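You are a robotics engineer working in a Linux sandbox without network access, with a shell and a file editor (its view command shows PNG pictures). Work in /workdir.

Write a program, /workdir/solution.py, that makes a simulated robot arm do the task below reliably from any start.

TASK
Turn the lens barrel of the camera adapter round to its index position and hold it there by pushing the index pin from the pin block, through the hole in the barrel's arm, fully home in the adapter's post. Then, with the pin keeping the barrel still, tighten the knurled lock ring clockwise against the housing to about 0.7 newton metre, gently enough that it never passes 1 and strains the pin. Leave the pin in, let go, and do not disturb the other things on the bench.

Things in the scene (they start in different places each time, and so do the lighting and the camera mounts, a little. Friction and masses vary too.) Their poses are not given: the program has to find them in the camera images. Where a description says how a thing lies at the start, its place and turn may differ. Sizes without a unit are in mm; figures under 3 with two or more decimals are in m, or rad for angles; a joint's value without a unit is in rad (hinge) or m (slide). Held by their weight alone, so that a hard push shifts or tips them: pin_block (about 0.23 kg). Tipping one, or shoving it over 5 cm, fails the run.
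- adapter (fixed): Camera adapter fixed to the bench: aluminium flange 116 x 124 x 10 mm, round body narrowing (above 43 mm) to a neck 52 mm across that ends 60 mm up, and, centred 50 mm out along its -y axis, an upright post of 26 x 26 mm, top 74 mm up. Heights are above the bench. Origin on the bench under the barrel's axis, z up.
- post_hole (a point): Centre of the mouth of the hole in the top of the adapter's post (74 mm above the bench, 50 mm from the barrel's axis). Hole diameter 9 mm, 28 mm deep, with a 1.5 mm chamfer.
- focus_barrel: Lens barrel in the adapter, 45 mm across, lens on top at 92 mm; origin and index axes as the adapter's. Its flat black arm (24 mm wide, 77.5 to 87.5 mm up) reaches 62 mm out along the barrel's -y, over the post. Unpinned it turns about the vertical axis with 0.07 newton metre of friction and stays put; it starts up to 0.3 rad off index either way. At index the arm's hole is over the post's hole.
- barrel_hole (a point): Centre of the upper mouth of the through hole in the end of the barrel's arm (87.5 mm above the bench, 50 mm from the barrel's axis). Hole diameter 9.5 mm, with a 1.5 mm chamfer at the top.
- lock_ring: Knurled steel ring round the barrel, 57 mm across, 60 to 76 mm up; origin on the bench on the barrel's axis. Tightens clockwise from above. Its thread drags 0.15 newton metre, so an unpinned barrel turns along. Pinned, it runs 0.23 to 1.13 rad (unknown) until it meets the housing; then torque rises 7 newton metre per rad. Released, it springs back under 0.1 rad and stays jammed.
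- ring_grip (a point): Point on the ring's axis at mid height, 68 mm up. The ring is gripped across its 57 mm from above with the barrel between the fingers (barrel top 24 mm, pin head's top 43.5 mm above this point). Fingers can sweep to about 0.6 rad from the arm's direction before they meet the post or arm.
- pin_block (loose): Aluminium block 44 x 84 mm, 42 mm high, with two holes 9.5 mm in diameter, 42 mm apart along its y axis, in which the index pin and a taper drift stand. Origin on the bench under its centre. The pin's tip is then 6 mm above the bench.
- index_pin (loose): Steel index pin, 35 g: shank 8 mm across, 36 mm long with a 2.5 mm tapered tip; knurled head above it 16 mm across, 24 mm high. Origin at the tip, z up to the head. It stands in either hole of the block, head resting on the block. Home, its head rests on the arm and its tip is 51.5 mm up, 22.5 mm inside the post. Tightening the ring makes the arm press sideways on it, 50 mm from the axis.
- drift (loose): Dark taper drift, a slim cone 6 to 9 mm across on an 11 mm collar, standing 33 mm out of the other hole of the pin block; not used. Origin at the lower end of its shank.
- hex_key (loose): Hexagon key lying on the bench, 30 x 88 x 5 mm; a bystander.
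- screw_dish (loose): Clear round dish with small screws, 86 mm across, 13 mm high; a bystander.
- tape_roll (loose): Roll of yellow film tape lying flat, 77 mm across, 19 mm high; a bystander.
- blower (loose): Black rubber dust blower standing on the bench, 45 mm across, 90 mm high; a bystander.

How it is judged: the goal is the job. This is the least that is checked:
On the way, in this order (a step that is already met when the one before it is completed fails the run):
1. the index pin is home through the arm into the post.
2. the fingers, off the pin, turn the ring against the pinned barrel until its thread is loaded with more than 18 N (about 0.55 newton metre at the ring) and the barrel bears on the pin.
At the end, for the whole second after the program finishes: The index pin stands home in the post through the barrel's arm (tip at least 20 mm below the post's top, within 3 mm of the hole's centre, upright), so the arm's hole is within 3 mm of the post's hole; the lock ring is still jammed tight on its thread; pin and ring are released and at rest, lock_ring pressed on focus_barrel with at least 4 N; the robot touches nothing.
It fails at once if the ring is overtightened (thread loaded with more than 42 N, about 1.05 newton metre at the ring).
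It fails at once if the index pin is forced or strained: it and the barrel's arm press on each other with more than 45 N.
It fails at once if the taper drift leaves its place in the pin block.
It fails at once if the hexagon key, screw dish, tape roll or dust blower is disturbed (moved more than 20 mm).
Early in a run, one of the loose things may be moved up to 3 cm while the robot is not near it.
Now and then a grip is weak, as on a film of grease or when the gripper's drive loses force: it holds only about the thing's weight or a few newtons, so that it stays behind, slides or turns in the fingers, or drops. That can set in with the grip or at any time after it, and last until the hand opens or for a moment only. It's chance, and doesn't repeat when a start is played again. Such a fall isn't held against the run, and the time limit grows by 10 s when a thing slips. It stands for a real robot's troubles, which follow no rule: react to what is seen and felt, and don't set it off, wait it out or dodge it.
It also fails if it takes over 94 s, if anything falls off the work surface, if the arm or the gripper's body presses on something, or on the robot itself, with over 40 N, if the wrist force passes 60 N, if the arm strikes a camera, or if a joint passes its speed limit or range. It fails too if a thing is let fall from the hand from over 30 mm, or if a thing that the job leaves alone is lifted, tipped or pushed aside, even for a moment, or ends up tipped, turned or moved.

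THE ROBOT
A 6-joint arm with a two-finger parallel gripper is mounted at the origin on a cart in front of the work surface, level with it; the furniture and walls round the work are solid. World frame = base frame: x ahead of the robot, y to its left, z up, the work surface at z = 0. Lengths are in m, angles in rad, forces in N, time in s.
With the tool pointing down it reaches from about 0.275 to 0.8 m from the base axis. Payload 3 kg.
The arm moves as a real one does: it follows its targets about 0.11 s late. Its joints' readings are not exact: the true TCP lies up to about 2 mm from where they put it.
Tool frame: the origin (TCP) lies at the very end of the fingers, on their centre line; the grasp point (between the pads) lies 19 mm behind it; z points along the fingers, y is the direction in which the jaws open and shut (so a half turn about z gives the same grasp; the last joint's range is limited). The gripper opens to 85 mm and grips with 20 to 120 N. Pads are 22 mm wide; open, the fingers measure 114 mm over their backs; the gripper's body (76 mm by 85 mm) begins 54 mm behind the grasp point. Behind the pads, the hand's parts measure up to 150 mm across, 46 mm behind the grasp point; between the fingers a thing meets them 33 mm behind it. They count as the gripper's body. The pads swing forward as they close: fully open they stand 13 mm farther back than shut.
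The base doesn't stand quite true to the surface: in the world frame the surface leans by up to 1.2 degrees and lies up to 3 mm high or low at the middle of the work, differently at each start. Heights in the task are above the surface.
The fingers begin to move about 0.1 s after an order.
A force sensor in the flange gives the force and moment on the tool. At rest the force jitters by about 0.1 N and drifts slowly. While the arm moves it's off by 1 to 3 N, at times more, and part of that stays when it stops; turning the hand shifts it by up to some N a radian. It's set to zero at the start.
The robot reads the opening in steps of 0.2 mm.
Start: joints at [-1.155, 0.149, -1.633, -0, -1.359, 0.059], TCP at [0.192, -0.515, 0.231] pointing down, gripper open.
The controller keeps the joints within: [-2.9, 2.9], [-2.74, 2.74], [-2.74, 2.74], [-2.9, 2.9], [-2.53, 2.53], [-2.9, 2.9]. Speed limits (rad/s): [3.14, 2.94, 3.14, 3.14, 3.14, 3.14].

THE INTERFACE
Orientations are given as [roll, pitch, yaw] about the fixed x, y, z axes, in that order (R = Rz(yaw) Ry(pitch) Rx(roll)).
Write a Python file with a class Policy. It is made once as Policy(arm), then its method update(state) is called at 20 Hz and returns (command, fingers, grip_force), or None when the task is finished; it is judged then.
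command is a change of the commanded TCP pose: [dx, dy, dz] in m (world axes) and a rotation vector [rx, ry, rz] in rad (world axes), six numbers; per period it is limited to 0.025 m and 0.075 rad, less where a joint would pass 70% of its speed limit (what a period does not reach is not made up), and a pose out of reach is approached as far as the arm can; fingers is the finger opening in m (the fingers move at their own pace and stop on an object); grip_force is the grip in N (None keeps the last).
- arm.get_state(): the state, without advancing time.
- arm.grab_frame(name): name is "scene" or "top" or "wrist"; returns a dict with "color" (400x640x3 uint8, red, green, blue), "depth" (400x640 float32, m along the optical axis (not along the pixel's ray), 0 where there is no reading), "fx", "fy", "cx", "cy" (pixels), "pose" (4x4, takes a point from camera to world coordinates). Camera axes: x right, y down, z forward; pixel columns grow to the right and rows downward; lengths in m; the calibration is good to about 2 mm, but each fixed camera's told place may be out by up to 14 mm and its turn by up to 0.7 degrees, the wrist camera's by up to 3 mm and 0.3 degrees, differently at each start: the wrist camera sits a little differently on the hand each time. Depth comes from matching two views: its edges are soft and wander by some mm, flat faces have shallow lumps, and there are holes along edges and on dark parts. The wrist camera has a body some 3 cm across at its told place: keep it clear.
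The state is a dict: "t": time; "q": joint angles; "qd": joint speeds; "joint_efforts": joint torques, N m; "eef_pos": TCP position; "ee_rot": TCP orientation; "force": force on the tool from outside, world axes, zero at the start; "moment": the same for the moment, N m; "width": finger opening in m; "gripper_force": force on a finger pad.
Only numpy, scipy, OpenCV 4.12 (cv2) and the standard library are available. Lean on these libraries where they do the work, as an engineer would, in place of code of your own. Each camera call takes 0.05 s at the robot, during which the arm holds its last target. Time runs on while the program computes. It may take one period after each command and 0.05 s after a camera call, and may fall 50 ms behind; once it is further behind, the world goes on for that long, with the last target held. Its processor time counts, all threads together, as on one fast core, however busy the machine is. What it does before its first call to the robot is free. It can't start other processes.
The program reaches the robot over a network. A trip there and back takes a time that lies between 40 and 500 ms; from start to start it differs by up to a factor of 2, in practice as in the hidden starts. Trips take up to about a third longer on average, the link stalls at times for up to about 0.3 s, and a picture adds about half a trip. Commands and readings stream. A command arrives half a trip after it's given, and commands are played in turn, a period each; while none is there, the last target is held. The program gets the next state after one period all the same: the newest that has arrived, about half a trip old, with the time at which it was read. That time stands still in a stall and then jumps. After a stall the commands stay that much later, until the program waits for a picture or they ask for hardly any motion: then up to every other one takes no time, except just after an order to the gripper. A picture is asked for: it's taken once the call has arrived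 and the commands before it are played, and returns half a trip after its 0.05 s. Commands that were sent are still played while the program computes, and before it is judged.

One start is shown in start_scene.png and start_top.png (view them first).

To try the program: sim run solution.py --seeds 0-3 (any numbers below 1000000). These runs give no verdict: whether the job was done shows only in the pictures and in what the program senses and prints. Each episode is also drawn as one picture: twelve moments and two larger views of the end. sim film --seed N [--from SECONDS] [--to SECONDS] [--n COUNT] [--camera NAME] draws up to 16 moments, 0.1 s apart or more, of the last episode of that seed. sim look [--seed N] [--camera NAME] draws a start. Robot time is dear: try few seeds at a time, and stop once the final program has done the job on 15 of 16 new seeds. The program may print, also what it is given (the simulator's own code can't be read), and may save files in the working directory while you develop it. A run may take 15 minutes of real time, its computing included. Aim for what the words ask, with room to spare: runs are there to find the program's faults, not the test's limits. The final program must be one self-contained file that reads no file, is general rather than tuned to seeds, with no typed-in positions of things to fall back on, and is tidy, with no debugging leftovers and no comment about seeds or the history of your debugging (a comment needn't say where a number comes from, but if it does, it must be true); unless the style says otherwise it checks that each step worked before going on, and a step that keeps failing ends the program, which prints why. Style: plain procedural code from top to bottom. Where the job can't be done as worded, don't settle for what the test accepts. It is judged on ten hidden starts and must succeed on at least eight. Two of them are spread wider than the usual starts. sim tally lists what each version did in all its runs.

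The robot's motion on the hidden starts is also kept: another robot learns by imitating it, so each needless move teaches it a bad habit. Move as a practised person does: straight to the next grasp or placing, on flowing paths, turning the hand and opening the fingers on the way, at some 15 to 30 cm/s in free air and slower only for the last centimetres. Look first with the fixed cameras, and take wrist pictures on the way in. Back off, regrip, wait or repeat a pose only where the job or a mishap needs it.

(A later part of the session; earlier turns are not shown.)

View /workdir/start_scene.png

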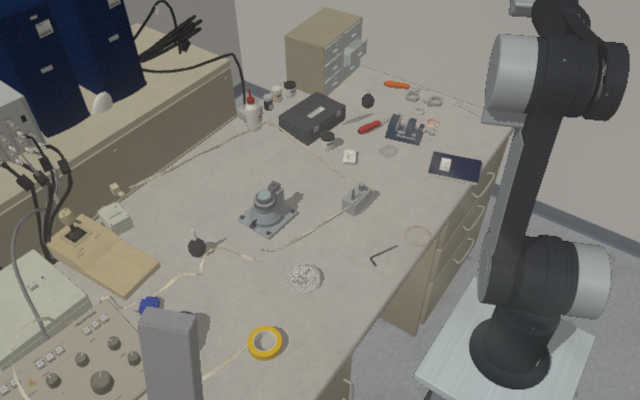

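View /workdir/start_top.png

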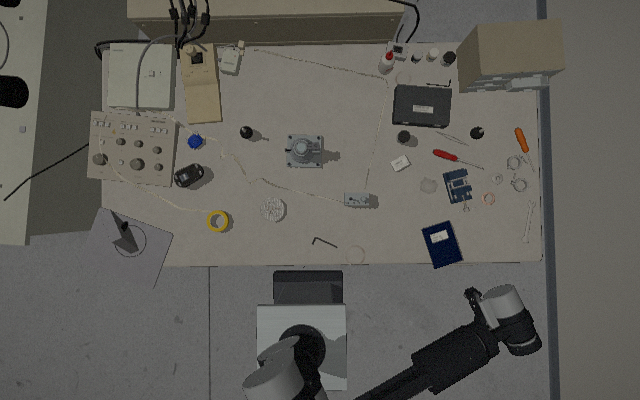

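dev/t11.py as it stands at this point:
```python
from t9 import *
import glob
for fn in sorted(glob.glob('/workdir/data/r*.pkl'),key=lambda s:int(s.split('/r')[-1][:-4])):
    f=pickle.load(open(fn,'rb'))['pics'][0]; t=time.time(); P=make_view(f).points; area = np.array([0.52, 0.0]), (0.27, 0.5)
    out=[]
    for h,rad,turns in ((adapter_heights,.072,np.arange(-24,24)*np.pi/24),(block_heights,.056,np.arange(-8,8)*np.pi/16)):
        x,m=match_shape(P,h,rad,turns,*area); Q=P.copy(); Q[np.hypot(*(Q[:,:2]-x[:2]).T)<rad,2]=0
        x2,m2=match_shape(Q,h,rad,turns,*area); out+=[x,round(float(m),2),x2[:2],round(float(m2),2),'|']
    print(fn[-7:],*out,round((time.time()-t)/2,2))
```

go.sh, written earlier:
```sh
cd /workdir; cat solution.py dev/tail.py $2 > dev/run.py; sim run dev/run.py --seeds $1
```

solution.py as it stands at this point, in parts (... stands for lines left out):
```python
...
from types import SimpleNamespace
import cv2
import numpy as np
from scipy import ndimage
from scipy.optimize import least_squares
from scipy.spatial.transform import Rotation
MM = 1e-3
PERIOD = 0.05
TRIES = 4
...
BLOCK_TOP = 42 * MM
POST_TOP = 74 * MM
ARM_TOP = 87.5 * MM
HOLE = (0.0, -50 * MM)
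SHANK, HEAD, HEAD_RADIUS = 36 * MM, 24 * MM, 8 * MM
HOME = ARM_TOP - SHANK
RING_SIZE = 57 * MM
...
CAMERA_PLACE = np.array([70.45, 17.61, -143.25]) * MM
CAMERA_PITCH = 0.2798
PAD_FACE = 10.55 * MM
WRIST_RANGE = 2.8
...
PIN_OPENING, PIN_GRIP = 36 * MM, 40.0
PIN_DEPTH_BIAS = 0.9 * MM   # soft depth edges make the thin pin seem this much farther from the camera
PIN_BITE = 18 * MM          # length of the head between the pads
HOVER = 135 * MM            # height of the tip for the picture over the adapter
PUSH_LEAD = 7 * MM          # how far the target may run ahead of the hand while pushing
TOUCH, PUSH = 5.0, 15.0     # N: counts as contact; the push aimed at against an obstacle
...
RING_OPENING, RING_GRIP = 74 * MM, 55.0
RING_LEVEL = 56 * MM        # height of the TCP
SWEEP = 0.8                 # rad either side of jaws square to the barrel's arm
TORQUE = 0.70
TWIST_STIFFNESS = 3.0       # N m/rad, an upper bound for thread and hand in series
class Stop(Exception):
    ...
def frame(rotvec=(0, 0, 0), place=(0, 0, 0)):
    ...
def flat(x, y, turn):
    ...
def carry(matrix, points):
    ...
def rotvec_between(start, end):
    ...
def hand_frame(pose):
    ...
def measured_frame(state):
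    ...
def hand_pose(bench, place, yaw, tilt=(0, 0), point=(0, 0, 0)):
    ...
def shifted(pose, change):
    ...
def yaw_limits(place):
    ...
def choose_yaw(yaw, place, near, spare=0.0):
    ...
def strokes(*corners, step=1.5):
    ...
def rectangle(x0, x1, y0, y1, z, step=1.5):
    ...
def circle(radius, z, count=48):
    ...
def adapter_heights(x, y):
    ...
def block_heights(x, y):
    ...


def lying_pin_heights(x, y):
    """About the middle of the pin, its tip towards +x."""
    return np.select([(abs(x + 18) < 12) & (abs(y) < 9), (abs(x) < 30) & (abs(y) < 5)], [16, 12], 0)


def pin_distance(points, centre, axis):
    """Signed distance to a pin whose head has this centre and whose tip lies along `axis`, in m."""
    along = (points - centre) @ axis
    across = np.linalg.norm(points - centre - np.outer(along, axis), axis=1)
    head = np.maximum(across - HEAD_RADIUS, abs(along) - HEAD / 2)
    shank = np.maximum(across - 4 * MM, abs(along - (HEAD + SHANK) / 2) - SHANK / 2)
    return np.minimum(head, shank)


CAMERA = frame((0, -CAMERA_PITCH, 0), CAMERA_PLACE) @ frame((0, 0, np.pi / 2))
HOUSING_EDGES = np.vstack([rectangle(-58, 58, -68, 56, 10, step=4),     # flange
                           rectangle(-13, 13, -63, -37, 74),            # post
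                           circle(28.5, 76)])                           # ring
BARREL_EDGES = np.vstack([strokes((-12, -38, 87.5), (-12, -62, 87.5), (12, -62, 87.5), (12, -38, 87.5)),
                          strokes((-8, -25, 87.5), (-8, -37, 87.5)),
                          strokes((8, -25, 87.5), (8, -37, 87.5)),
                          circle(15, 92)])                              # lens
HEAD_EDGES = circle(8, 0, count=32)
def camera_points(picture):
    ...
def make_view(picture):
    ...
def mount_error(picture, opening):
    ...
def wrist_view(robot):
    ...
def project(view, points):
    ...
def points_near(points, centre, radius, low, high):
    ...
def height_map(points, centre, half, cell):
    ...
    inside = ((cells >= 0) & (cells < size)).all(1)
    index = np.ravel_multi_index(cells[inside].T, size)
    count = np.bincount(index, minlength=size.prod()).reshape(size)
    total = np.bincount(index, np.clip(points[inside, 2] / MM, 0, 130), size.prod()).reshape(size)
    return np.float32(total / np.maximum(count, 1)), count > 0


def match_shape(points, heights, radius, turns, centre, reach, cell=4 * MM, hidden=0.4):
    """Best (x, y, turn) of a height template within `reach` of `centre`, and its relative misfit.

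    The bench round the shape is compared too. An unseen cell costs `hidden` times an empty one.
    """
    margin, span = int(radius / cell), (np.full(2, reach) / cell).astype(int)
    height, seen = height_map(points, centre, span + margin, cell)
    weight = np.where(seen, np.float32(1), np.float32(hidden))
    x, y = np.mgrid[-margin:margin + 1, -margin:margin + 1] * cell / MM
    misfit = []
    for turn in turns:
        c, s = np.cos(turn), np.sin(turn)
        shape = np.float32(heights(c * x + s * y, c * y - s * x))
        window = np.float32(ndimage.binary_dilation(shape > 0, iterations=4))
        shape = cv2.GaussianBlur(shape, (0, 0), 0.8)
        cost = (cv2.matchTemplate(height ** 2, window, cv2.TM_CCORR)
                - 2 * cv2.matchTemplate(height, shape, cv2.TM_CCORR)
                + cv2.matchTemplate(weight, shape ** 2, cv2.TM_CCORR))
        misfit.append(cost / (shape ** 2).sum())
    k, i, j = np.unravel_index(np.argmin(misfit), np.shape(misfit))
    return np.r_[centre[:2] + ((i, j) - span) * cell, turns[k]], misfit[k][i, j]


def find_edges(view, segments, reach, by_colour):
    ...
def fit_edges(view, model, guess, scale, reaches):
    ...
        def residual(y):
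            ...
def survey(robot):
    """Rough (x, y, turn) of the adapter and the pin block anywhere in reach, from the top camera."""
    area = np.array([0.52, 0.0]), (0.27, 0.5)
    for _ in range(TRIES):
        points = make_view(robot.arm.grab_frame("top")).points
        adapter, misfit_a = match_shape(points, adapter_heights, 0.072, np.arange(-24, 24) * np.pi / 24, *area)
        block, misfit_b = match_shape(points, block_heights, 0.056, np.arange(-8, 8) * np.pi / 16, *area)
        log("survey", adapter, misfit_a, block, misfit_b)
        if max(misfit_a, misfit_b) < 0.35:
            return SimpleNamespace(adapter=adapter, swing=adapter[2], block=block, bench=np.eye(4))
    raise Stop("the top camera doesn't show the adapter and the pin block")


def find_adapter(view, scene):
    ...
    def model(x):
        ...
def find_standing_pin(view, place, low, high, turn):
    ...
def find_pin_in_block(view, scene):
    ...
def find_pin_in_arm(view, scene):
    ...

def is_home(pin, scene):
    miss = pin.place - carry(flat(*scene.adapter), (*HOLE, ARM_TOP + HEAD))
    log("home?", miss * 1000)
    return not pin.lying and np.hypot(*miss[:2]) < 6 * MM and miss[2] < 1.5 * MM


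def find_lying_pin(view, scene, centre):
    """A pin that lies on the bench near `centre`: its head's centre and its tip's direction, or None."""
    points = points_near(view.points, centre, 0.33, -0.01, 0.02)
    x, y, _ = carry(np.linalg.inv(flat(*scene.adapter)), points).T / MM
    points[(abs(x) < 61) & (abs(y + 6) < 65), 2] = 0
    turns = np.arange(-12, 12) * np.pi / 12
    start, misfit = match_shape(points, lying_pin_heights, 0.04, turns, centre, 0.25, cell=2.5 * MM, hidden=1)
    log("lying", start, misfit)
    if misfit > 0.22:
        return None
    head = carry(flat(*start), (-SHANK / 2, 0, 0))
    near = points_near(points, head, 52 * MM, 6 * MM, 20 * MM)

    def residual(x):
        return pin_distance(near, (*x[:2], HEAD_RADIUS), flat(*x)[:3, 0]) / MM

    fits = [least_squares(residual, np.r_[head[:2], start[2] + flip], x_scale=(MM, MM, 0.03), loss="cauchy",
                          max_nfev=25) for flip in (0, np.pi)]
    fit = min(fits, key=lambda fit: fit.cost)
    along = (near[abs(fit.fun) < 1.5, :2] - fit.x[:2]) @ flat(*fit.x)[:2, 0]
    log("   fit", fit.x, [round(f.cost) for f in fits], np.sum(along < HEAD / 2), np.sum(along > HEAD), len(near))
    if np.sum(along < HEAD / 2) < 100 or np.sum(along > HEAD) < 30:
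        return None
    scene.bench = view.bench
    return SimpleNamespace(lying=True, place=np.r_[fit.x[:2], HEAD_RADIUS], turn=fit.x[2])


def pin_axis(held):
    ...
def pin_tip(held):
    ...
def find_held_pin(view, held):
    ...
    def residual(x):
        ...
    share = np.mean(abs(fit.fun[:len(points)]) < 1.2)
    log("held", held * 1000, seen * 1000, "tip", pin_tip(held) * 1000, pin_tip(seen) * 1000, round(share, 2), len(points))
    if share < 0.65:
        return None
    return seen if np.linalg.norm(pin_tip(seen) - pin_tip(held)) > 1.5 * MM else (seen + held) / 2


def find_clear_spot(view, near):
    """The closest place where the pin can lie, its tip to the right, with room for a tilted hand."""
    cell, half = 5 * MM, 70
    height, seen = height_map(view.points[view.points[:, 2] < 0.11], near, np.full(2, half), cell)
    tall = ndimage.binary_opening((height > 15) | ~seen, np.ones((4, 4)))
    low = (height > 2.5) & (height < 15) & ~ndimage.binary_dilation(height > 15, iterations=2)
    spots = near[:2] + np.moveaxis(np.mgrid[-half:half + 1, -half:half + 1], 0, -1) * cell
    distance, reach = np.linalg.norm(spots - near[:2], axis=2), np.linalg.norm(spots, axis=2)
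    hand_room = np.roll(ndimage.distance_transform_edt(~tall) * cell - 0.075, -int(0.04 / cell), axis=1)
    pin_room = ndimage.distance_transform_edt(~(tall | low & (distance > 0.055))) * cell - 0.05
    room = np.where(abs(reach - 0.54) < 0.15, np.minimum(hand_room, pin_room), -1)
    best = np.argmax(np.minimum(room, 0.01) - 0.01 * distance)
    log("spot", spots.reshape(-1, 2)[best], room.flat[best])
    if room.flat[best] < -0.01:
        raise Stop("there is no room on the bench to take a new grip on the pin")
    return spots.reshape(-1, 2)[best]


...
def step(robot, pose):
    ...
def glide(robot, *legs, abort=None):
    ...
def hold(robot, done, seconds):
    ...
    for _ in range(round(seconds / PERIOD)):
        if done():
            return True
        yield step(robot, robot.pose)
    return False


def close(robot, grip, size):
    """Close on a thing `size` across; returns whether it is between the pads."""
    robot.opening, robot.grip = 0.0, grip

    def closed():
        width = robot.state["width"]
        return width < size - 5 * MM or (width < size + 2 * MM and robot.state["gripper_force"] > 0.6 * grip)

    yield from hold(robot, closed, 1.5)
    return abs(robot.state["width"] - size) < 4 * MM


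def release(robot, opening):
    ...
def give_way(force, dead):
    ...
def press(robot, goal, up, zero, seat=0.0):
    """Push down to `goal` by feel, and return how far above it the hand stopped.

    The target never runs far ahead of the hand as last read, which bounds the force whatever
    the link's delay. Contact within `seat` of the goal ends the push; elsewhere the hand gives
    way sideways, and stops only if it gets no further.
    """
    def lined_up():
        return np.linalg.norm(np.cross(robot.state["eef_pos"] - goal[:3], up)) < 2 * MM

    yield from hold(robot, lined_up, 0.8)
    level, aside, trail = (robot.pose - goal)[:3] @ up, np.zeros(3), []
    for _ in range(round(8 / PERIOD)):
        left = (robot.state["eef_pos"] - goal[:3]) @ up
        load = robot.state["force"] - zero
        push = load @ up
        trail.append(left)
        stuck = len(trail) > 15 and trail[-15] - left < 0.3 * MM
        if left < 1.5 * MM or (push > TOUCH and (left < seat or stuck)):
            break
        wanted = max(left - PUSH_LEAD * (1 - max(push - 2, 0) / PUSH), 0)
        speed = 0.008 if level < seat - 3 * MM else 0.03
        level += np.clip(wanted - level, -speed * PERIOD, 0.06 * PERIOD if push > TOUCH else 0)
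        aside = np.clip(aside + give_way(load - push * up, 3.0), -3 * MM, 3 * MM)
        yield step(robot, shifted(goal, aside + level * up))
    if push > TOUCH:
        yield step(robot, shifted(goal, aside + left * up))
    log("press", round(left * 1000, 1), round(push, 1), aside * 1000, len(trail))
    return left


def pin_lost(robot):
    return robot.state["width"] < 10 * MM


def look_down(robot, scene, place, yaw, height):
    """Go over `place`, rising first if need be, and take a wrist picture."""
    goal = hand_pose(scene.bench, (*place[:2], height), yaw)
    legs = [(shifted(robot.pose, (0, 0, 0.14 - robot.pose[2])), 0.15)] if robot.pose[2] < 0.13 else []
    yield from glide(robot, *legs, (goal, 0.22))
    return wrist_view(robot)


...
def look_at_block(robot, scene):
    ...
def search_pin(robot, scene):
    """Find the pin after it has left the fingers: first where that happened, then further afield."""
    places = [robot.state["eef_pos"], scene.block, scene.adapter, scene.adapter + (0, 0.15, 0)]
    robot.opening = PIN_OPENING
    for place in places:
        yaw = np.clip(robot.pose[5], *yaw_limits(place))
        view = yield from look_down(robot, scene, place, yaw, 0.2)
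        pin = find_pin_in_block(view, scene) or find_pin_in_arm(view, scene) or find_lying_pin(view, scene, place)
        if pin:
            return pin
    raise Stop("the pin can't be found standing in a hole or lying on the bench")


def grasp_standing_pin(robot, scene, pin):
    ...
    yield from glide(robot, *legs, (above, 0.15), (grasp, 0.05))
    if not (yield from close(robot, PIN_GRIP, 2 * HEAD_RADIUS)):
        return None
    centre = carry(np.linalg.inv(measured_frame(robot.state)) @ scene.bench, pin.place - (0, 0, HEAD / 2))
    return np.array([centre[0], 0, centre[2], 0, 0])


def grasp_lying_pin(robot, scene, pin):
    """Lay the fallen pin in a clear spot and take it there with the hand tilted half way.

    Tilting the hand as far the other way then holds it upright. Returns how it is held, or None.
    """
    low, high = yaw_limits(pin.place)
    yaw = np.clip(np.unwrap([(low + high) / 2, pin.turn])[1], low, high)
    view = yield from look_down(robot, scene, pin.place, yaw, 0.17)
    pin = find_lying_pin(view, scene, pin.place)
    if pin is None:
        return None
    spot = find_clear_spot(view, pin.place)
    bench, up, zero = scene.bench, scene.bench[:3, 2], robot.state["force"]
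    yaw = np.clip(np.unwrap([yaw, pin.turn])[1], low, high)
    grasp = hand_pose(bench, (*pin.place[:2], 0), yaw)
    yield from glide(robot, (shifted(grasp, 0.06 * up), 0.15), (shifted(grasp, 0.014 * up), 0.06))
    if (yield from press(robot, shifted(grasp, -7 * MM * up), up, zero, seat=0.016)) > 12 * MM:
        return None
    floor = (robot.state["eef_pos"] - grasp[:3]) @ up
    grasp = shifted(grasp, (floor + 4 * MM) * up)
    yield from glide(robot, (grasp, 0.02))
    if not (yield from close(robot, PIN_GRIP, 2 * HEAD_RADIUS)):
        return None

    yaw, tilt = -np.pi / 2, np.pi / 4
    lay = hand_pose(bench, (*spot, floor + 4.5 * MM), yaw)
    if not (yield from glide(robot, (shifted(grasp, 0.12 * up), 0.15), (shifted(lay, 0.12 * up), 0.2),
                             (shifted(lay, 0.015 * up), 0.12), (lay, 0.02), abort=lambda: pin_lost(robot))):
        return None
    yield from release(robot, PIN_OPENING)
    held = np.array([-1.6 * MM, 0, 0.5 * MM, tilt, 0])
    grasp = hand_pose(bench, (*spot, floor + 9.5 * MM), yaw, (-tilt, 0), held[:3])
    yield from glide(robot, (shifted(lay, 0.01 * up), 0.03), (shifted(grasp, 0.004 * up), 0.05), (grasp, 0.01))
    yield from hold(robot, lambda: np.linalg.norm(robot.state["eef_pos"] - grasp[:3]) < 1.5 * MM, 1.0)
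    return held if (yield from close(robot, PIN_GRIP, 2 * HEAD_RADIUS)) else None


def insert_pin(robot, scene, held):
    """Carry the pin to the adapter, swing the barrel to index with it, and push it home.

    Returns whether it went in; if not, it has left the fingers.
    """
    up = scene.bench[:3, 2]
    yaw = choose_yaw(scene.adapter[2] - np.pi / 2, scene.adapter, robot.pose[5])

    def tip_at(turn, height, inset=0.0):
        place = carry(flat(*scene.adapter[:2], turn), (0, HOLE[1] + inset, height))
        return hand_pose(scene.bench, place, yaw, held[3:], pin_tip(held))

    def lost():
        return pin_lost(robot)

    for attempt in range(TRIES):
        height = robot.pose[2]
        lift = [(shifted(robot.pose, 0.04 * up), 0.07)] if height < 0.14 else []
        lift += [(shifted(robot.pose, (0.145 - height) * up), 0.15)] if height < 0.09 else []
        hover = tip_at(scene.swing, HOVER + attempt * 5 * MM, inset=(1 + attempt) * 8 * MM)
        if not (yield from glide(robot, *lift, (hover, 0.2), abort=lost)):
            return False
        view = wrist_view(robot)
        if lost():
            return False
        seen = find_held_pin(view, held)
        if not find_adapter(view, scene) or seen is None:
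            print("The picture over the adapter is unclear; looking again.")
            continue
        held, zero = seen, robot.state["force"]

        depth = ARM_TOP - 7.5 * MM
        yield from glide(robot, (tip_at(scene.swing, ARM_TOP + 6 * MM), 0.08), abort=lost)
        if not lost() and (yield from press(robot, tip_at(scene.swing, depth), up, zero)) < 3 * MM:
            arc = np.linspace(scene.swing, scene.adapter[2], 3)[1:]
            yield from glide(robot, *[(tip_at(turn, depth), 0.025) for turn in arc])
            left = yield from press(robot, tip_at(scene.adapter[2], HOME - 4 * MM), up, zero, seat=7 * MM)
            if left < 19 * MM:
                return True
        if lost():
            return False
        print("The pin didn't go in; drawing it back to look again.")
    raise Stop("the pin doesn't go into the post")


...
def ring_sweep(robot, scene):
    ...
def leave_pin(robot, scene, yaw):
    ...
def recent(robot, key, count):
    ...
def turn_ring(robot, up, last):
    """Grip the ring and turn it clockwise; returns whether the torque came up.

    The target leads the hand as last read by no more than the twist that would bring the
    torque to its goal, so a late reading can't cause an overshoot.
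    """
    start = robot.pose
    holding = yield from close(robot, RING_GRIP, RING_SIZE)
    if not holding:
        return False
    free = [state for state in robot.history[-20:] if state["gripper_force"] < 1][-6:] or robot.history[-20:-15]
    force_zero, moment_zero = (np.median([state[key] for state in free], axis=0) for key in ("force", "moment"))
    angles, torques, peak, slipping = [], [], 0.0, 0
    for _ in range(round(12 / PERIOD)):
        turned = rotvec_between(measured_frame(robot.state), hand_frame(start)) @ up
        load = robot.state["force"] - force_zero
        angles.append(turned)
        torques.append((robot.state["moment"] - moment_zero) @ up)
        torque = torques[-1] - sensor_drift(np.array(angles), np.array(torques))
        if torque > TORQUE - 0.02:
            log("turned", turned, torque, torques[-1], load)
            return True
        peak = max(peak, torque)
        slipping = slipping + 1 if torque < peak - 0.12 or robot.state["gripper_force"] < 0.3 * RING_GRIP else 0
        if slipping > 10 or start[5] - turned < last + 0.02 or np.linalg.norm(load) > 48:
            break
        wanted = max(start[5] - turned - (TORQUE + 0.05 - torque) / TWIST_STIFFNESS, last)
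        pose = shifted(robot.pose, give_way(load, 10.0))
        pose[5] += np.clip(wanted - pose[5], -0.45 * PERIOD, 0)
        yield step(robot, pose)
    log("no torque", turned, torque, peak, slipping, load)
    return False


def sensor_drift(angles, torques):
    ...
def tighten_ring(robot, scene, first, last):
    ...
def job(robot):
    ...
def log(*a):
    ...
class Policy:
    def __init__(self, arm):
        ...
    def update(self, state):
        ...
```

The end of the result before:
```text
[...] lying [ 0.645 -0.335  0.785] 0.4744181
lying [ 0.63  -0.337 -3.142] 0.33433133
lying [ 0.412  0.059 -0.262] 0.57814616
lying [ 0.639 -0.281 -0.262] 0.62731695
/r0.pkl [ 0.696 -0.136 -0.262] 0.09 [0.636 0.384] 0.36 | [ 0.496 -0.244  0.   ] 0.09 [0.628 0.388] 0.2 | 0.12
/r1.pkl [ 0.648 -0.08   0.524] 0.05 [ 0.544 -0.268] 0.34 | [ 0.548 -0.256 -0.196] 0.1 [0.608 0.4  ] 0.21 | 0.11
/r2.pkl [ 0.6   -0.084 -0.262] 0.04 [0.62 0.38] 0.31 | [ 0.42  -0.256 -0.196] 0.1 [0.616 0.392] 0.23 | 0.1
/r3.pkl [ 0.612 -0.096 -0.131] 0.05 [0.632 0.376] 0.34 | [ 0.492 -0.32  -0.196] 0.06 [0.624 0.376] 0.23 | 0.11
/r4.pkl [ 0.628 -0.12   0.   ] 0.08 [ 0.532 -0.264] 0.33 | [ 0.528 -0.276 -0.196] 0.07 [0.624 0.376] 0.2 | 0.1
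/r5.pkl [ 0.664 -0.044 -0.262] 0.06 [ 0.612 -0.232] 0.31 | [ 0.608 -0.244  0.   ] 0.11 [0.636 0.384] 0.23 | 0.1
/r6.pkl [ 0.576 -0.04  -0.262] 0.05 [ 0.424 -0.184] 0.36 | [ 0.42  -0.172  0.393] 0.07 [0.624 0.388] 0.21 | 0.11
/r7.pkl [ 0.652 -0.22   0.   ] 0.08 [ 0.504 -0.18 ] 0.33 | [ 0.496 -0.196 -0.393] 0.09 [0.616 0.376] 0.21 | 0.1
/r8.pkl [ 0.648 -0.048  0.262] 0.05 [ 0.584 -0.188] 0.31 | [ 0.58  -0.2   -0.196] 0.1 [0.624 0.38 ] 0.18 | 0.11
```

```bash
cd /workdir; python3 - <<'E'
s=open('solution.py').read()
def rep(a,b):
    global s
    assert a in s,a
    s=s.replace(a,b)
rep("""        points = make_view(robot.arm.grab_frame("top")).points
""","""        picture = robot.arm.grab_frame("top")
        points = make_view(picture).points
        grey = picture["color"].mean(2)[picture["depth"] > 0]
        points[grey < 0.4 * np.median(grey[abs(points[:, 2]) < 5 * MM]), 2] = 0     # black things aren't aluminium
""")
rep("def find_lying_pin(view, scene, centre):","def find_lying_pin(view, scene, centre, reach, tolerance):")
rep("centre, 0.33, -0.01","centre, reach + 0.08, -0.01")
rep("turns, centre, 0.25, cell","turns, centre, reach, cell")
rep("    if misfit > 0.22:","    if misfit > tolerance:")
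rep("pin = find_pin_in_block(view, scene) or find_pin_in_arm(view, scene) or find_lying_pin(view, scene, place)","pin = (find_pin_in_block(view, scene) or find_pin_in_arm(view, scene)\n               or find_lying_pin(view, scene, place, reach=0.25, tolerance=0.25))")
rep("find_lying_pin(view, scene, pin.place)","find_lying_pin(view, scene, pin.place, reach=0.03, tolerance=0.45)")
open('solution.py','w').write(s)
s=open('dev/t11.py').read()
s=s.replace("area = np","g=f['color'].mean(2)[f['depth']>0]; md=np.median(g[abs(P[:,2])<.005]); P[g<.4*md,2]=0; area = np").replace("out+=[x,","out+=[x,np.percentile(g[np.hypot(*(P[:,:2]-x[:2]).T)<rad*.5]/md,[5,50]),")
open('dev/t11.py','w').write(s)
E
(cd dev; OMP_NUM_THREADS=1 python3 t11.py); sed -i 's/22<=s.n<27/26<=s.n<31/' dev/inj_drop.py; bash dev/go.sh 6-7 dev/inj_drop.py;  bash dev/go.sh 8 dev/inj_multi.py
```

```text
/r0.pkl [ 0.696 -0.136 -0.262] [0.415 0.746] 0.1 [ 0.492 -0.232] 0.38 | [ 0.496 -0.244  0.   ] [0.59  1.031] 0.09 [0.636 0.484] 0.34 | 0.12
/r1.pkl [ 0.652 -0.08   0.524] [0.318 0.742] 0.09 [ 0.544 -0.268] 0.37 | [ 0.548 -0.256 -0.196] [0.373 0.969] 0.15 [0.636 0.5  ] 0.35 | 0.12
/r2.pkl [ 0.6   -0.084 -0.262] [0.451 0.765] 0.05 [ 0.416 -0.272] 0.39 | [ 0.42  -0.256 -0.196] [0.541 1.03 ] 0.12 [0.644 0.488] 0.38 | 0.12
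/r3.pkl [ 0.612 -0.1   -0.131] [0.34  0.752] 0.08 [ 0.492 -0.336] 0.36 | [ 0.492 -0.32  -0.196] [0.665 1.084] 0.07 [0.628 0.492] 0.34 | 0.12
/r4.pkl [ 0.628 -0.12   0.131] [0.52  0.887] 0.08 [ 0.532 -0.264] 0.35 | [ 0.528 -0.276 -0.196] [0.651 1.112] 0.08 [0.632 0.472] 0.35 | 0.12
/r5.pkl [ 0.664 -0.044 -0.262] [0.359 0.747] 0.1 [ 0.612 -0.232] 0.32 | [ 0.608 -0.244  0.   ] [0.482 0.976] 0.13 [0.636 0.5  ] 0.34 | 0.12
/r6.pkl [ 0.576 -0.04  -0.262] [0.448 0.775] 0.06 [ 0.424 -0.184] 0.39 | [ 0.42  -0.172  0.393] [0.365 1.056] 0.1 [0.664 0.488] 0.35 | 0.12
/r7.pkl [ 0.652 -0.22   0.   ] [0.455 0.761] 0.08 [ 0.504 -0.18 ] 0.33 | [ 0.496 -0.196 -0.393] [0.689 1.081] 0.1 [0.616 0.488] 0.35 | 0.12
/r8.pkl [ 0.648 -0.048  0.262] [0.407 0.783] 0.08 [ 0.584 -0.188] 0.32 | [ 0.58  -0.2   -0.196] [0.6   1.123] 0.11 [0.648 0.488] 0.36 | 0.12
seed 6: stopped at 9.84 s: the force at the wrist passed 60 N (9.84 s, 0.47 s of it while the program computed)
  peaks (forces smoothed over 0.04 s; joint_speed as a share of its limit): {'wrist_N': 69.68, 'joint_speed': 0.39}
  printed:
    survey [ 0.652 -0.22   0.   ] 0.07933902 [ 0.496 -0.196 -0.393] 0.09641097
    block [ 0.496 -0.188 -0.393] 0.090975694
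    head [ 500.401 -173.126   65.76 ] [ 499.968 -172.431] 0.55 216
    The pin isn't home; fetching it again.
    block [ 0.488 -0.188 -0.295] 0.12903269
    adapter [ 0.652 -0.212  0.   ] 0.12 [ 650.571 -211.909  -94.214  134.371] [0.438 0.434 0.297]
    lying [ 0.534 -0.167 -1.571] 0.19476525
       fit [ 0.534 -0.151 -1.579] [736, 957] 244 96 719
    lying [ 0.534 -0.168 -1.571] 0.1758668
       fit [ 0.532 -0.15  -1.557] [645, 1097] 315 159 794
    spot [ 0.397 -0.15 ] 0.010440037453175302
seed 7: stopped at 12.97 s: the force at the wrist passed 60 N (12.97 s, 0.45 s of it while the program computed)
  peaks (forces smoothed over 0.04 s; joint_speed as a share of its limit): {'wrist_N': 60.04, 'joint_speed': 0.48}
  printed:
    survey [ 0.576 -0.04  -0.262] 0.06467608 [ 0.42  -0.172  0.393] 0.1007089
    block [ 0.412 -0.168  0.393] 0.059768118
    head [ 421.039 -189.701   65.743] [ 420.301 -190.147] 0.58 241
    The pin isn't home; fetching it again.
    block [ 0.408 -0.168  0.295] 0.08151176
    adapter [ 0.572 -0.04  -0.362] 0.12 [ 570.899  -38.47  -220.263 -404.14 ] [0.342 0.484 0.486]
    lying [ 0.501 -0.206 -0.524] 0.24782825
       fit [ 0.486 -0.198 -0.465] [1166, 1535] 442 168 1124
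    lying [ 0.459 -0.218  2.356] 0.34374115
       fit [ 0.469 -0.229  5.836] [1285, 891] 326 165 860
    spot [ 0.514 -0.284] 0.010000000000000009
    press 4.7 11.0 [0. 0. 0.] 42
seed 6 drawn, picture: /workdir/pics/film_20_6.png
seed 7 drawn, picture: /workdir/pics/film_20_7.png
2 run
seed 8: ran (38.5 s, 0.8 s of it while the program computed)
  peaks (forces smoothed over 0.04 s; joint_speed as a share of its limit): {'wrist_N': 27.8, 'joint_speed': 0.4}
  printed:
    survey [ 0.648 -0.048  0.262] 0.07601233 [ 0.58  -0.2   -0.196] 0.111322515
    block [ 0.58  -0.188 -0.196] 0.096992694
    head [ 582.238 -167.991   65.552] [ 581.699 -168.324] 0.59 199
    The pin isn't home; fetching it again.
    block [ 0.576 -0.188 -0.196] 0.10459517
    head [ 579.169 -166.841   65.631] [ 578.968 -166.535] 0.67 173
    held [-1.234  0.    -5.165  0.     0.   ] [ -0.596   0.049  -4.363 -10.42   -2.824] tip [-1.234  0.    42.835] [-1.097 -0.087 43.634] 0.87 623
    adapter [ 0.64  -0.044  0.362] 0.24 [644.898 -39.946 226.29  117.964] [0.326 0.326 0.325]
    press 1.1 0.9 [0. 0. 0.] 23
    press 1.3 0.5 [0. 0. 0.] 51
    adapter [ 0.641 -0.04   0.226] 0.1 [645.131 -39.586 225.372 128.327] [0.448 0.45  0.451]
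    head [659.218 -87.78  132.745] [659.154 -87.466] 0.55 646
    home? [ 2.85   0.855 21.245]
    The pin isn't home; fetching it again.
    held [ 0.632  0.    -5.058  0.     0.   ] [  1.29    0.552  -4.769  -2.666 154.049] tip [ 0.632  0.    42.942] [ 1.163  7.917 42.662] 0.85 657
    adapter [ 0.645 -0.044  0.225] 0.24 [644.807 -39.748 221.917  75.462] [0.32  0.318 0.316]
    press 0.9 0.1 [0. 0. 0.] 27
    press 3.0 5.7 [0.002 0.    0.   ] 53
    adapter [ 0.645 -0.04   0.222] 0.06 [645.011 -39.597 226.153 246.312] [0.444 0.45  0.444]
    head [657.019 -88.457 110.824] [656.771 -88.617] 0.62 524
    home? [ 0.548 -0.294 -0.676]
    no torque 0.5538243314962135 0.03964767358679492 0.24420919867575216 11 [-1.902 -0.303 -0.134]
    The ring took only 0.17 N m; taking a new grip.
    turned 0.277673645456303 0.6819906690594035 0.6819906690594035 [-0.581  3.782 15.073]
    adapter [ 0.641 -0.04   0.226] 0.07 [644.923 -39.513 223.313 196.31 ] [0.468 0.467 0.463]
    head [654.159 -89.207 111.243] [653.59  -89.118] 0.66 526
    home? [-2.406 -0.846 -0.257]
    Done: the pin is home and the ring was tightened to 0.69 N m.
    saved r9
seed 8 drawn, picture: /workdir/pics/film_21_8.png
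1 run
```

```bash
cd /workdir; sim film --seed 6 --from 6 --to 9.8 --n 8 --camera wrist; sim film --seed 7 --from 6 --to 12.95 --n 16 --camera wrist
```

View /workdir/pics/film_20_6.png

View /workdir/pics/film_20_7.png

```text
picture: /workdir/pics/part_0_6.png
picture: /workdir/pics/part_1_7.png
```

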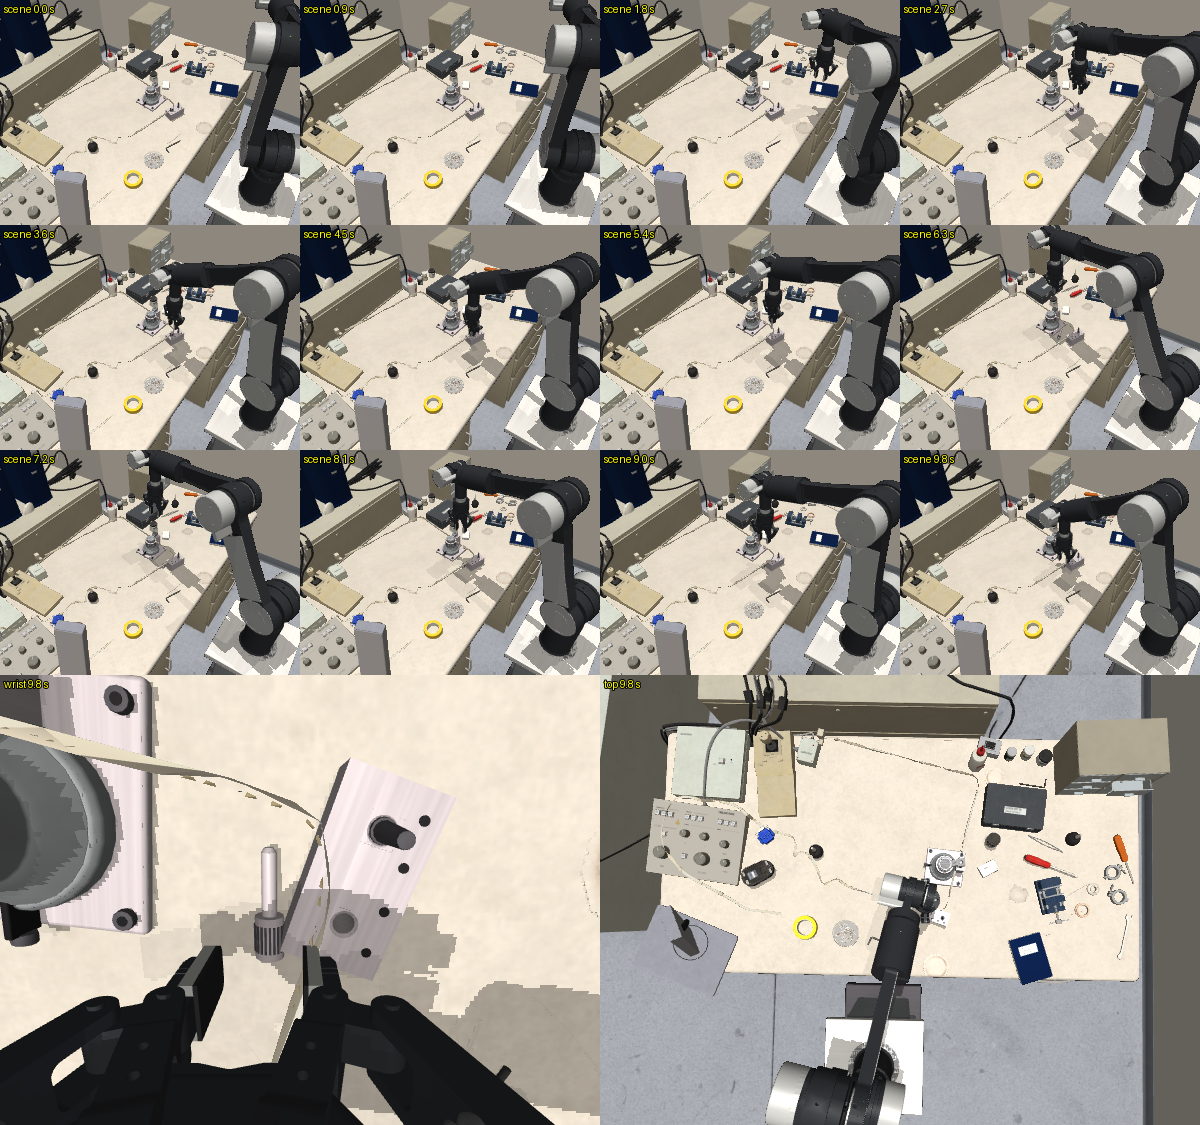

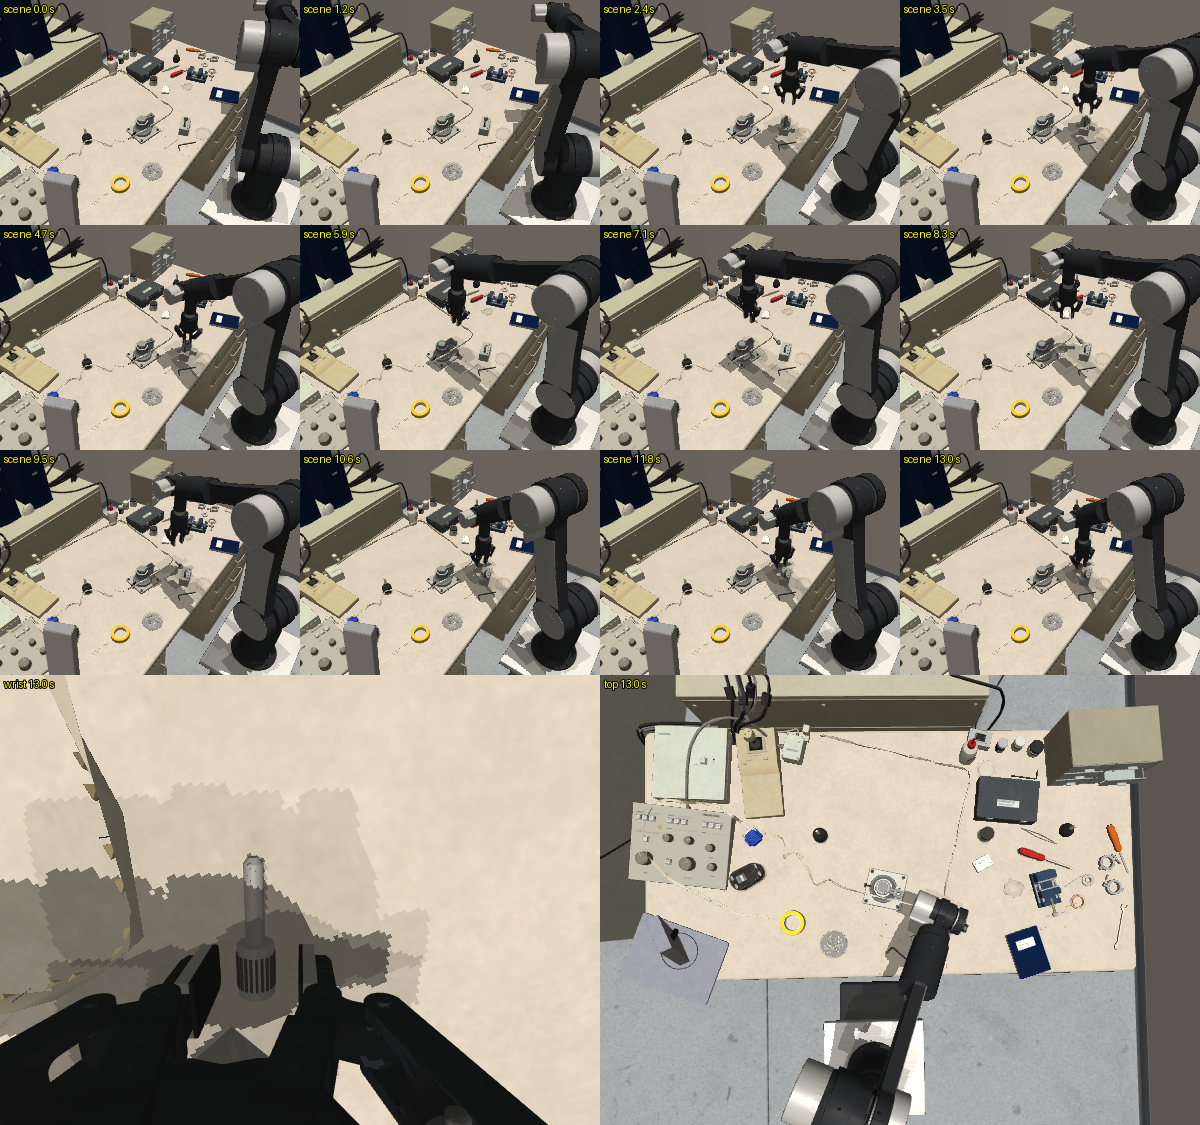

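```bash
cd /workdir; python3 - <<'E'
s=open('solution.py').read()
def rep(a,b):
    global s
    assert a in s,a
    s=s.replace(a,b)
def repl(a,b,new):
    global s
    i=s.index(a); j=s.index(b,i); s=s[:i]+new+s[j:]
rep('''def pin_distance''','''def hand_heights(x, y, opening):
    """The underside of a hand that points down, above its fingertips."""
    x, out = abs(x), abs(y) - opening / 2
    fingers = (x < 13) & (out > -1) & (out < 17)
    return np.select([fingers, (x < 20) & (out < 30), (x < 22) & (out < 45), (x < 40) & (abs(y) < 45)],
                     [0, 35, 50, 70], 200)


def pad_setback(opening):
    """How far the fingertips stand behind the TCP, in m."""
    return 13 * MM * (opening / (85 * MM)) ** 2.6


def pin_distance''')
rep('''def find_clear_spot''','''def floor_grasps(view, pin, near):
    """Ways to take a lying pin from above as (place, yaw, opening, size), the least obstructed first."""
    cell, half = 3 * MM, 35
    height, _ = height_map(view.points[view.points[:, 2] < 0.11], pin.place, np.full(2, half), cell)
    height = ndimage.grey_opening(height, size=3)       # drops wires and stray points
    cells = pin.place[:2] + np.moveaxis(np.mgrid[-half:half + 1, -half:half + 1], 0, -1) * cell
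    options = [(0, 0, 0, 28, 16), (32, 0, 0, 22, 8)]    # across the head or the shank, else end to end
    options += [(18, aside, np.pi / 2, 72, 60) for aside in (0, -7, 7)]
    ranked = []
    for order, (along, aside, turn, opening, size) in enumerate(options):
        place = carry(flat(*pin.place[:2], pin.turn), (along * MM, aside * MM, 0))
        yaw = choose_yaw(pin.turn + turn, place, near)
        x, y = np.moveaxis((cells - place[:2]) @ flat(0, 0, yaw)[:2, :2], -1, 0) / MM
        overlap = np.sum(height > hand_heights(x, y, opening) + 5)
        ranked.append((overlap + order, (place, yaw, opening * MM, size * MM)))
    log("grasps", [r[0] for r in ranked])
    return [grasp for _, grasp in sorted(ranked, key=lambda entry: entry[0])]


def find_clear_spot''')
repl('def pin_lost','def look_down','''def slipped_out(robot, size):
    return robot.state["width"] < size - 5 * MM


''')
rep("return pin_lost(robot)","return slipped_out(robot, 2 * HEAD_RADIUS)")
rep("""        width = robot.state["width"]
        return width < size - 5 * MM or (width < size + 2 * MM and robot.state["gripper_force"] > 0.6 * grip)
""","""        gripped = robot.state["width"] < size + 2 * MM and robot.state["gripper_force"] > 0.6 * grip
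        return gripped or slipped_out(robot, size)
""")
repl('def grasp_lying_pin','def insert_pin','''def move_lying_pin(robot, scene, pin):
    """Lay a fallen pin in a clear spot with its tip to the right; returns where its head is, or None."""
    yaw = choose_yaw(pin.turn, pin.place, robot.pose[5])
    view = yield from look_down(robot, scene, pin.place, yaw, 0.17)
    pin = find_lying_pin(view, scene, pin.place, reach=0.05, tolerance=0.45)
    if pin is None:
        return None
    spot = find_clear_spot(view, pin.place)
    bench, up = scene.bench, scene.bench[:3, 2]

    for place, yaw, opening, size in floor_grasps(view, pin, yaw)[:2]:
        robot.opening = opening
        grasp = hand_pose(bench, place - (0, 0, pad_setback(opening)), yaw)
        yield from glide(robot, (shifted(grasp, 0.1 * up), 0.15), (shifted(grasp, 0.05 * up), 0.08))
        yield from hold(robot, lambda: arrived(robot, 5 * MM), 0.6)
        floor = (yield from press(robot, shifted(grasp, -7 * MM * up), up, robot.state["force"], seat=0.011)) - 7 * MM
        if floor < 5 * MM:
            break
    else:
        yield from glide(robot, (shifted(grasp, 0.1 * up), 0.1))
        raise Stop("the fingers don't fit round the fallen pin")
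    if robot.mount_error is not None:
        robot.mount_error[2] += floor                   # the touch tells the camera's error in height
    level = floor + 2 * MM - pad_setback(size)
    grasp = hand_pose(bench, (*place[:2], level), yaw)
    yield from glide(robot, (shifted(grasp, 7 * MM * up), 0.04))
    yield from hold(robot, lambda: arrived(robot, 3 * MM), 1.5)
    yield from glide(robot, (grasp, 0.02))
    if not (yield from close(robot, PIN_GRIP, size)):
        return None

    low, high = yaw_limits(spot)
    new_yaw = np.clip(np.unwrap([(low + high) / 2, yaw - pin.turn - np.pi / 2])[1], low, high)
    offset = flat(0, 0, new_yaw - yaw)[:2, :2] @ (place - pin.place)[:2]
    lay = hand_pose(bench, (*(spot + offset), level + MM), new_yaw)
    legs = [(shifted(grasp, 0.13 * up), 0.12), (shifted(lay, 0.13 * up), 0.2), (shifted(lay, 0.015 * up), 0.12), (lay, 0.02)]
    if not (yield from glide(robot, *legs, abort=lambda: slipped_out(robot, size))):
        return None
    yield from hold(robot, lambda: arrived(robot, 2 * MM), 0.8)
    yield from release(robot, opening)
    return spot


def grasp_lying_pin(robot, scene, pin):
    """Take a fallen pin with the hand tilted half way; tilted as far the other way it holds it upright.

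    Returns how the pin is held, or None.
    """
    spot = yield from move_lying_pin(robot, scene, pin)
    if spot is None:
        return None
    up = scene.bench[:3, 2]
    held = np.array([-1.6 * MM, 0, 0.5 * MM, np.pi / 4, 0])
    yield from glide(robot, (shifted(robot.pose, 0.04 * up), 0.1))
    robot.opening = PIN_OPENING
    yield from glide(robot, (hand_pose(scene.bench, (*spot, 0.06), -np.pi / 2, -held[3:]), 0.1))
    pin = find_lying_pin(wrist_view(robot), scene, spot, reach=0.05, tolerance=0.45)
    if pin is None or np.cos(pin.turn + np.pi / 2) < 0.7:
        return None
    yaw = np.unwrap([-np.pi / 2, pin.turn])[1]
    grasp = hand_pose(scene.bench, pin.place + (0, 0, MM), yaw, -held[3:], held[:3])
    yield from glide(robot, (shifted(grasp, 0.02 * up), 0.06), (grasp, 0.025))
    yield from hold(robot, lambda: arrived(robot, 1.5 * MM), 0.8)
    return held if (yield from close(robot, PIN_GRIP, 2 * HEAD_RADIUS)) else None


''')
rep('''def close(robot''','''def arrived(robot, tolerance):
    return np.linalg.norm(robot.state["eef_pos"] - robot.pose[:3]) < tolerance


def close(robot''')
rep("range(round(8 / PERIOD))","range(round(12 / PERIOD))")
open('solution.py','w').write(s)
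E
bash dev/go.sh 6-7 dev/inj_drop.py
```

```text
seed 6: ran (53.11 s, 1.21 s of it while the program computed)
  peaks (forces smoothed over 0.04 s; joint_speed as a share of its limit): {'wrist_N': 33.14, 'joint_speed': 0.4}
  printed:
    survey [ 0.652 -0.22   0.   ] 0.07933902 [ 0.496 -0.196 -0.393] 0.09641097
    block [ 0.496 -0.188 -0.393] 0.09233989
    head [ 500.457 -173.221   65.761] [ 499.996 -172.337] 0.58 215
    The pin isn't home; fetching it again.
    block [ 0.488 -0.188 -0.295] 0.13128011
    adapter [ 0.652 -0.212  0.   ] 0.13 [ 650.472 -211.962  -92.639  136.254] [0.454 0.448 0.303]
    lying [ 0.522 -0.154  2.356] 0.35140336
    block [ 0.492 -0.188 -0.295] 0.059252463
    adapter [ 0.654 -0.212  0.007] 0.18 [ 649.583 -211.228 -108.559  152.763] [0.397 0.398 0.224]
    lying [ 0.533 -0.183 -1.571] 0.23042871
       fit [ 0.533 -0.166 -1.531] [535, 963] 265 138 691
    lying [ 0.533 -0.184 -1.571] 0.19367382
       fit [ 0.533 -0.166 -1.52 ] [701, 1177] 329 165 848
    spot [ 0.393 -0.171] 0.010000000000000009
    grasps [np.int64(104), np.int64(83), np.int64(20), np.int64(72), np.int64(4)]
    press 4.3 8.0 [0. 0. 0.] 72
    lying [ 0.393 -0.189 -1.571] 0.10509419
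       fit [ 0.392 -0.172 -1.569] [904, 1917] 938 277 1669
    held [ -1.6     0.      0.5   785.398   0.   ] [ -1.305   0.      1.516 769.396 -50.657] tip [32.341  0.    34.441] [32.074 -2.198 35.94 ] 0.84 913
    adapter [ 0.65  -0.211 -0.009] 0.11 [ 651.419 -215.058 -102.218  115.838] [0.309 0.187 0.172]
    press 5.6 17.4 [0. 0. 0.] 32
    The pin didn't go in; drawing it back to look again.
    held [ -1.305   0.      1.516 769.396 -50.657] [ -0.939   0.023   1.766 767.861 -54.39 ] tip [32.074 -2.198 35.94 ] [32.385 -2.338 36.233] 0.84 896
    adapter [ 0.651 -0.211 -0.002] 0.12 [ 651.374 -214.993 -101.962   92.214] [0.359 0.352 0.194]
    press 5.6 15.7 [0. 0. 0.] 31
    The pin didn't go in; drawing it back to look again.
    held [ -1.122   0.011   1.641 768.629 -52.524] [ -1.205  -0.109   1.521 766.624 -44.361] tip [32.229 -2.268 36.087] [32.081 -2.035 36.05 ] 0.84 905
    adapter [ 0.651 -0.211 -0.002] 0.1 [ 651.417 -214.025  -98.939   65.023] [0.315 0.315 0.181]
    press 1.5 -0.5 [0. 0. 0.] 24
    press 3.4 5.4 [0.    0.002 0.   ] 40
    adapter [ 0.647 -0.21  -0.099] 0.11 [ 650.853 -212.024 -102.302  -85.598] [0.47  0.468 0.473]
    head [ 646.369 -262.164  111.241] [ 646.125 -262.516] 0.5 538
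    home? [ 0.378 -0.754 -0.259]
    turned 0.9106899822607734 0.7029440968503299 0.6657141437788042 [ 6.573  1.023 17.492]
    adapter [ 0.651 -0.212 -0.102] 0.08 [ 650.684 -211.945 -105.105 -132.911] [0.5   0.494 0.491]
    head [ 642.568 -261.54   111.649] [ 642.588 -261.455] 0.53 558
    home? [-2.85   0.214  0.149]
    Done: the pin is home and the ring was tightened to 0.67 N m.
    saved r11
seed 7: ran (43.39 s, 0.96 s of it while the program computed)
  peaks (forces smoothed over 0.04 s; joint_speed as a share of its limit): {'wrist_N': 24.92, 'joint_speed': 0.45}
  printed:
    survey [ 0.576 -0.04  -0.262] 0.06467608 [ 0.42  -0.172  0.393] 0.1007089
    block [ 0.412 -0.168  0.393] 0.05967095
    head [ 421.006 -189.665   65.743] [ 420.327 -190.113] 0.61 243
    The pin isn't home; fetching it again.
    block [ 0.408 -0.168  0.295] 0.073212326
    adapter [ 0.572 -0.04  -0.362] 0.13 [ 570.998  -38.348 -219.621 -405.131] [0.296 0.466 0.47 ]
    lying [ 0.513 -0.226 -0.262] 0.2759637
    block [ 0.412 -0.164  0.295] 0.04002219
    lying [ 0.502 -0.278 -0.262] 0.10798716
       fit [ 0.485 -0.275 -0.187] [126, 736] 384 162 676
    lying [ 0.5   -0.28  -0.262] 0.111259595
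       fit [ 0.484 -0.276 -0.196] [130, 700] 325 186 656
    spot [ 0.499 -0.296] 0.010146931829632014
    grasps [np.int64(0), np.int64(1), np.int64(2), np.int64(3), np.int64(4)]
    press 6.1 8.6 [0. 0. 0.] 59
    lying [ 0.497 -0.314 -1.571] 0.13508059
       fit [ 0.498 -0.297 -1.578] [813, 1838] 892 295 1597
    held [ -1.6     0.      0.5   785.398   0.   ] [ -1.168   0.158   2.313 776.288 -18.317] tip [32.341  0.    34.441] [32.461 -0.635 36.554] 0.83 873
    adapter [ 0.571 -0.038 -0.22 ] 0.13 [ 571.741  -41.648 -216.116 -409.681] [0.205 0.309 0.305]
    press 1.3 0.8 [0. 0. 0.] 18
    press 2.9 8.8 [-0.005  0.098  0.   ] 39
    adapter [ 0.568 -0.038 -0.216] 0.11 [ 571.052  -38.906 -218.861 -205.679] [0.464 0.464 0.47 ]
    head [560.707 -88.017 111.331] [560.613 -88.083] 0.53 514
    home? [ 0.417 -0.37  -0.169]
    turned 1.1350172869120705 0.6995061055739186 0.6979320932496174 [14.009  0.861  7.449]
    adapter [ 0.571 -0.039 -0.219] 0.1 [ 571.293  -38.331 -218.027 -251.677] [0.43  0.428 0.43 ]
    head [557.27  -86.287 111.66 ] [557.772 -86.59 ] 0.5 512
    home? [-2.705  0.558  0.16 ]
    Done: the pin is home and the ring was tightened to 0.72 N m.
    saved r10
seed 6 drawn, picture: /workdir/pics/film_23_6.png
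seed 7 drawn, picture: /workdir/pics/film_23_7.png
2 run
```

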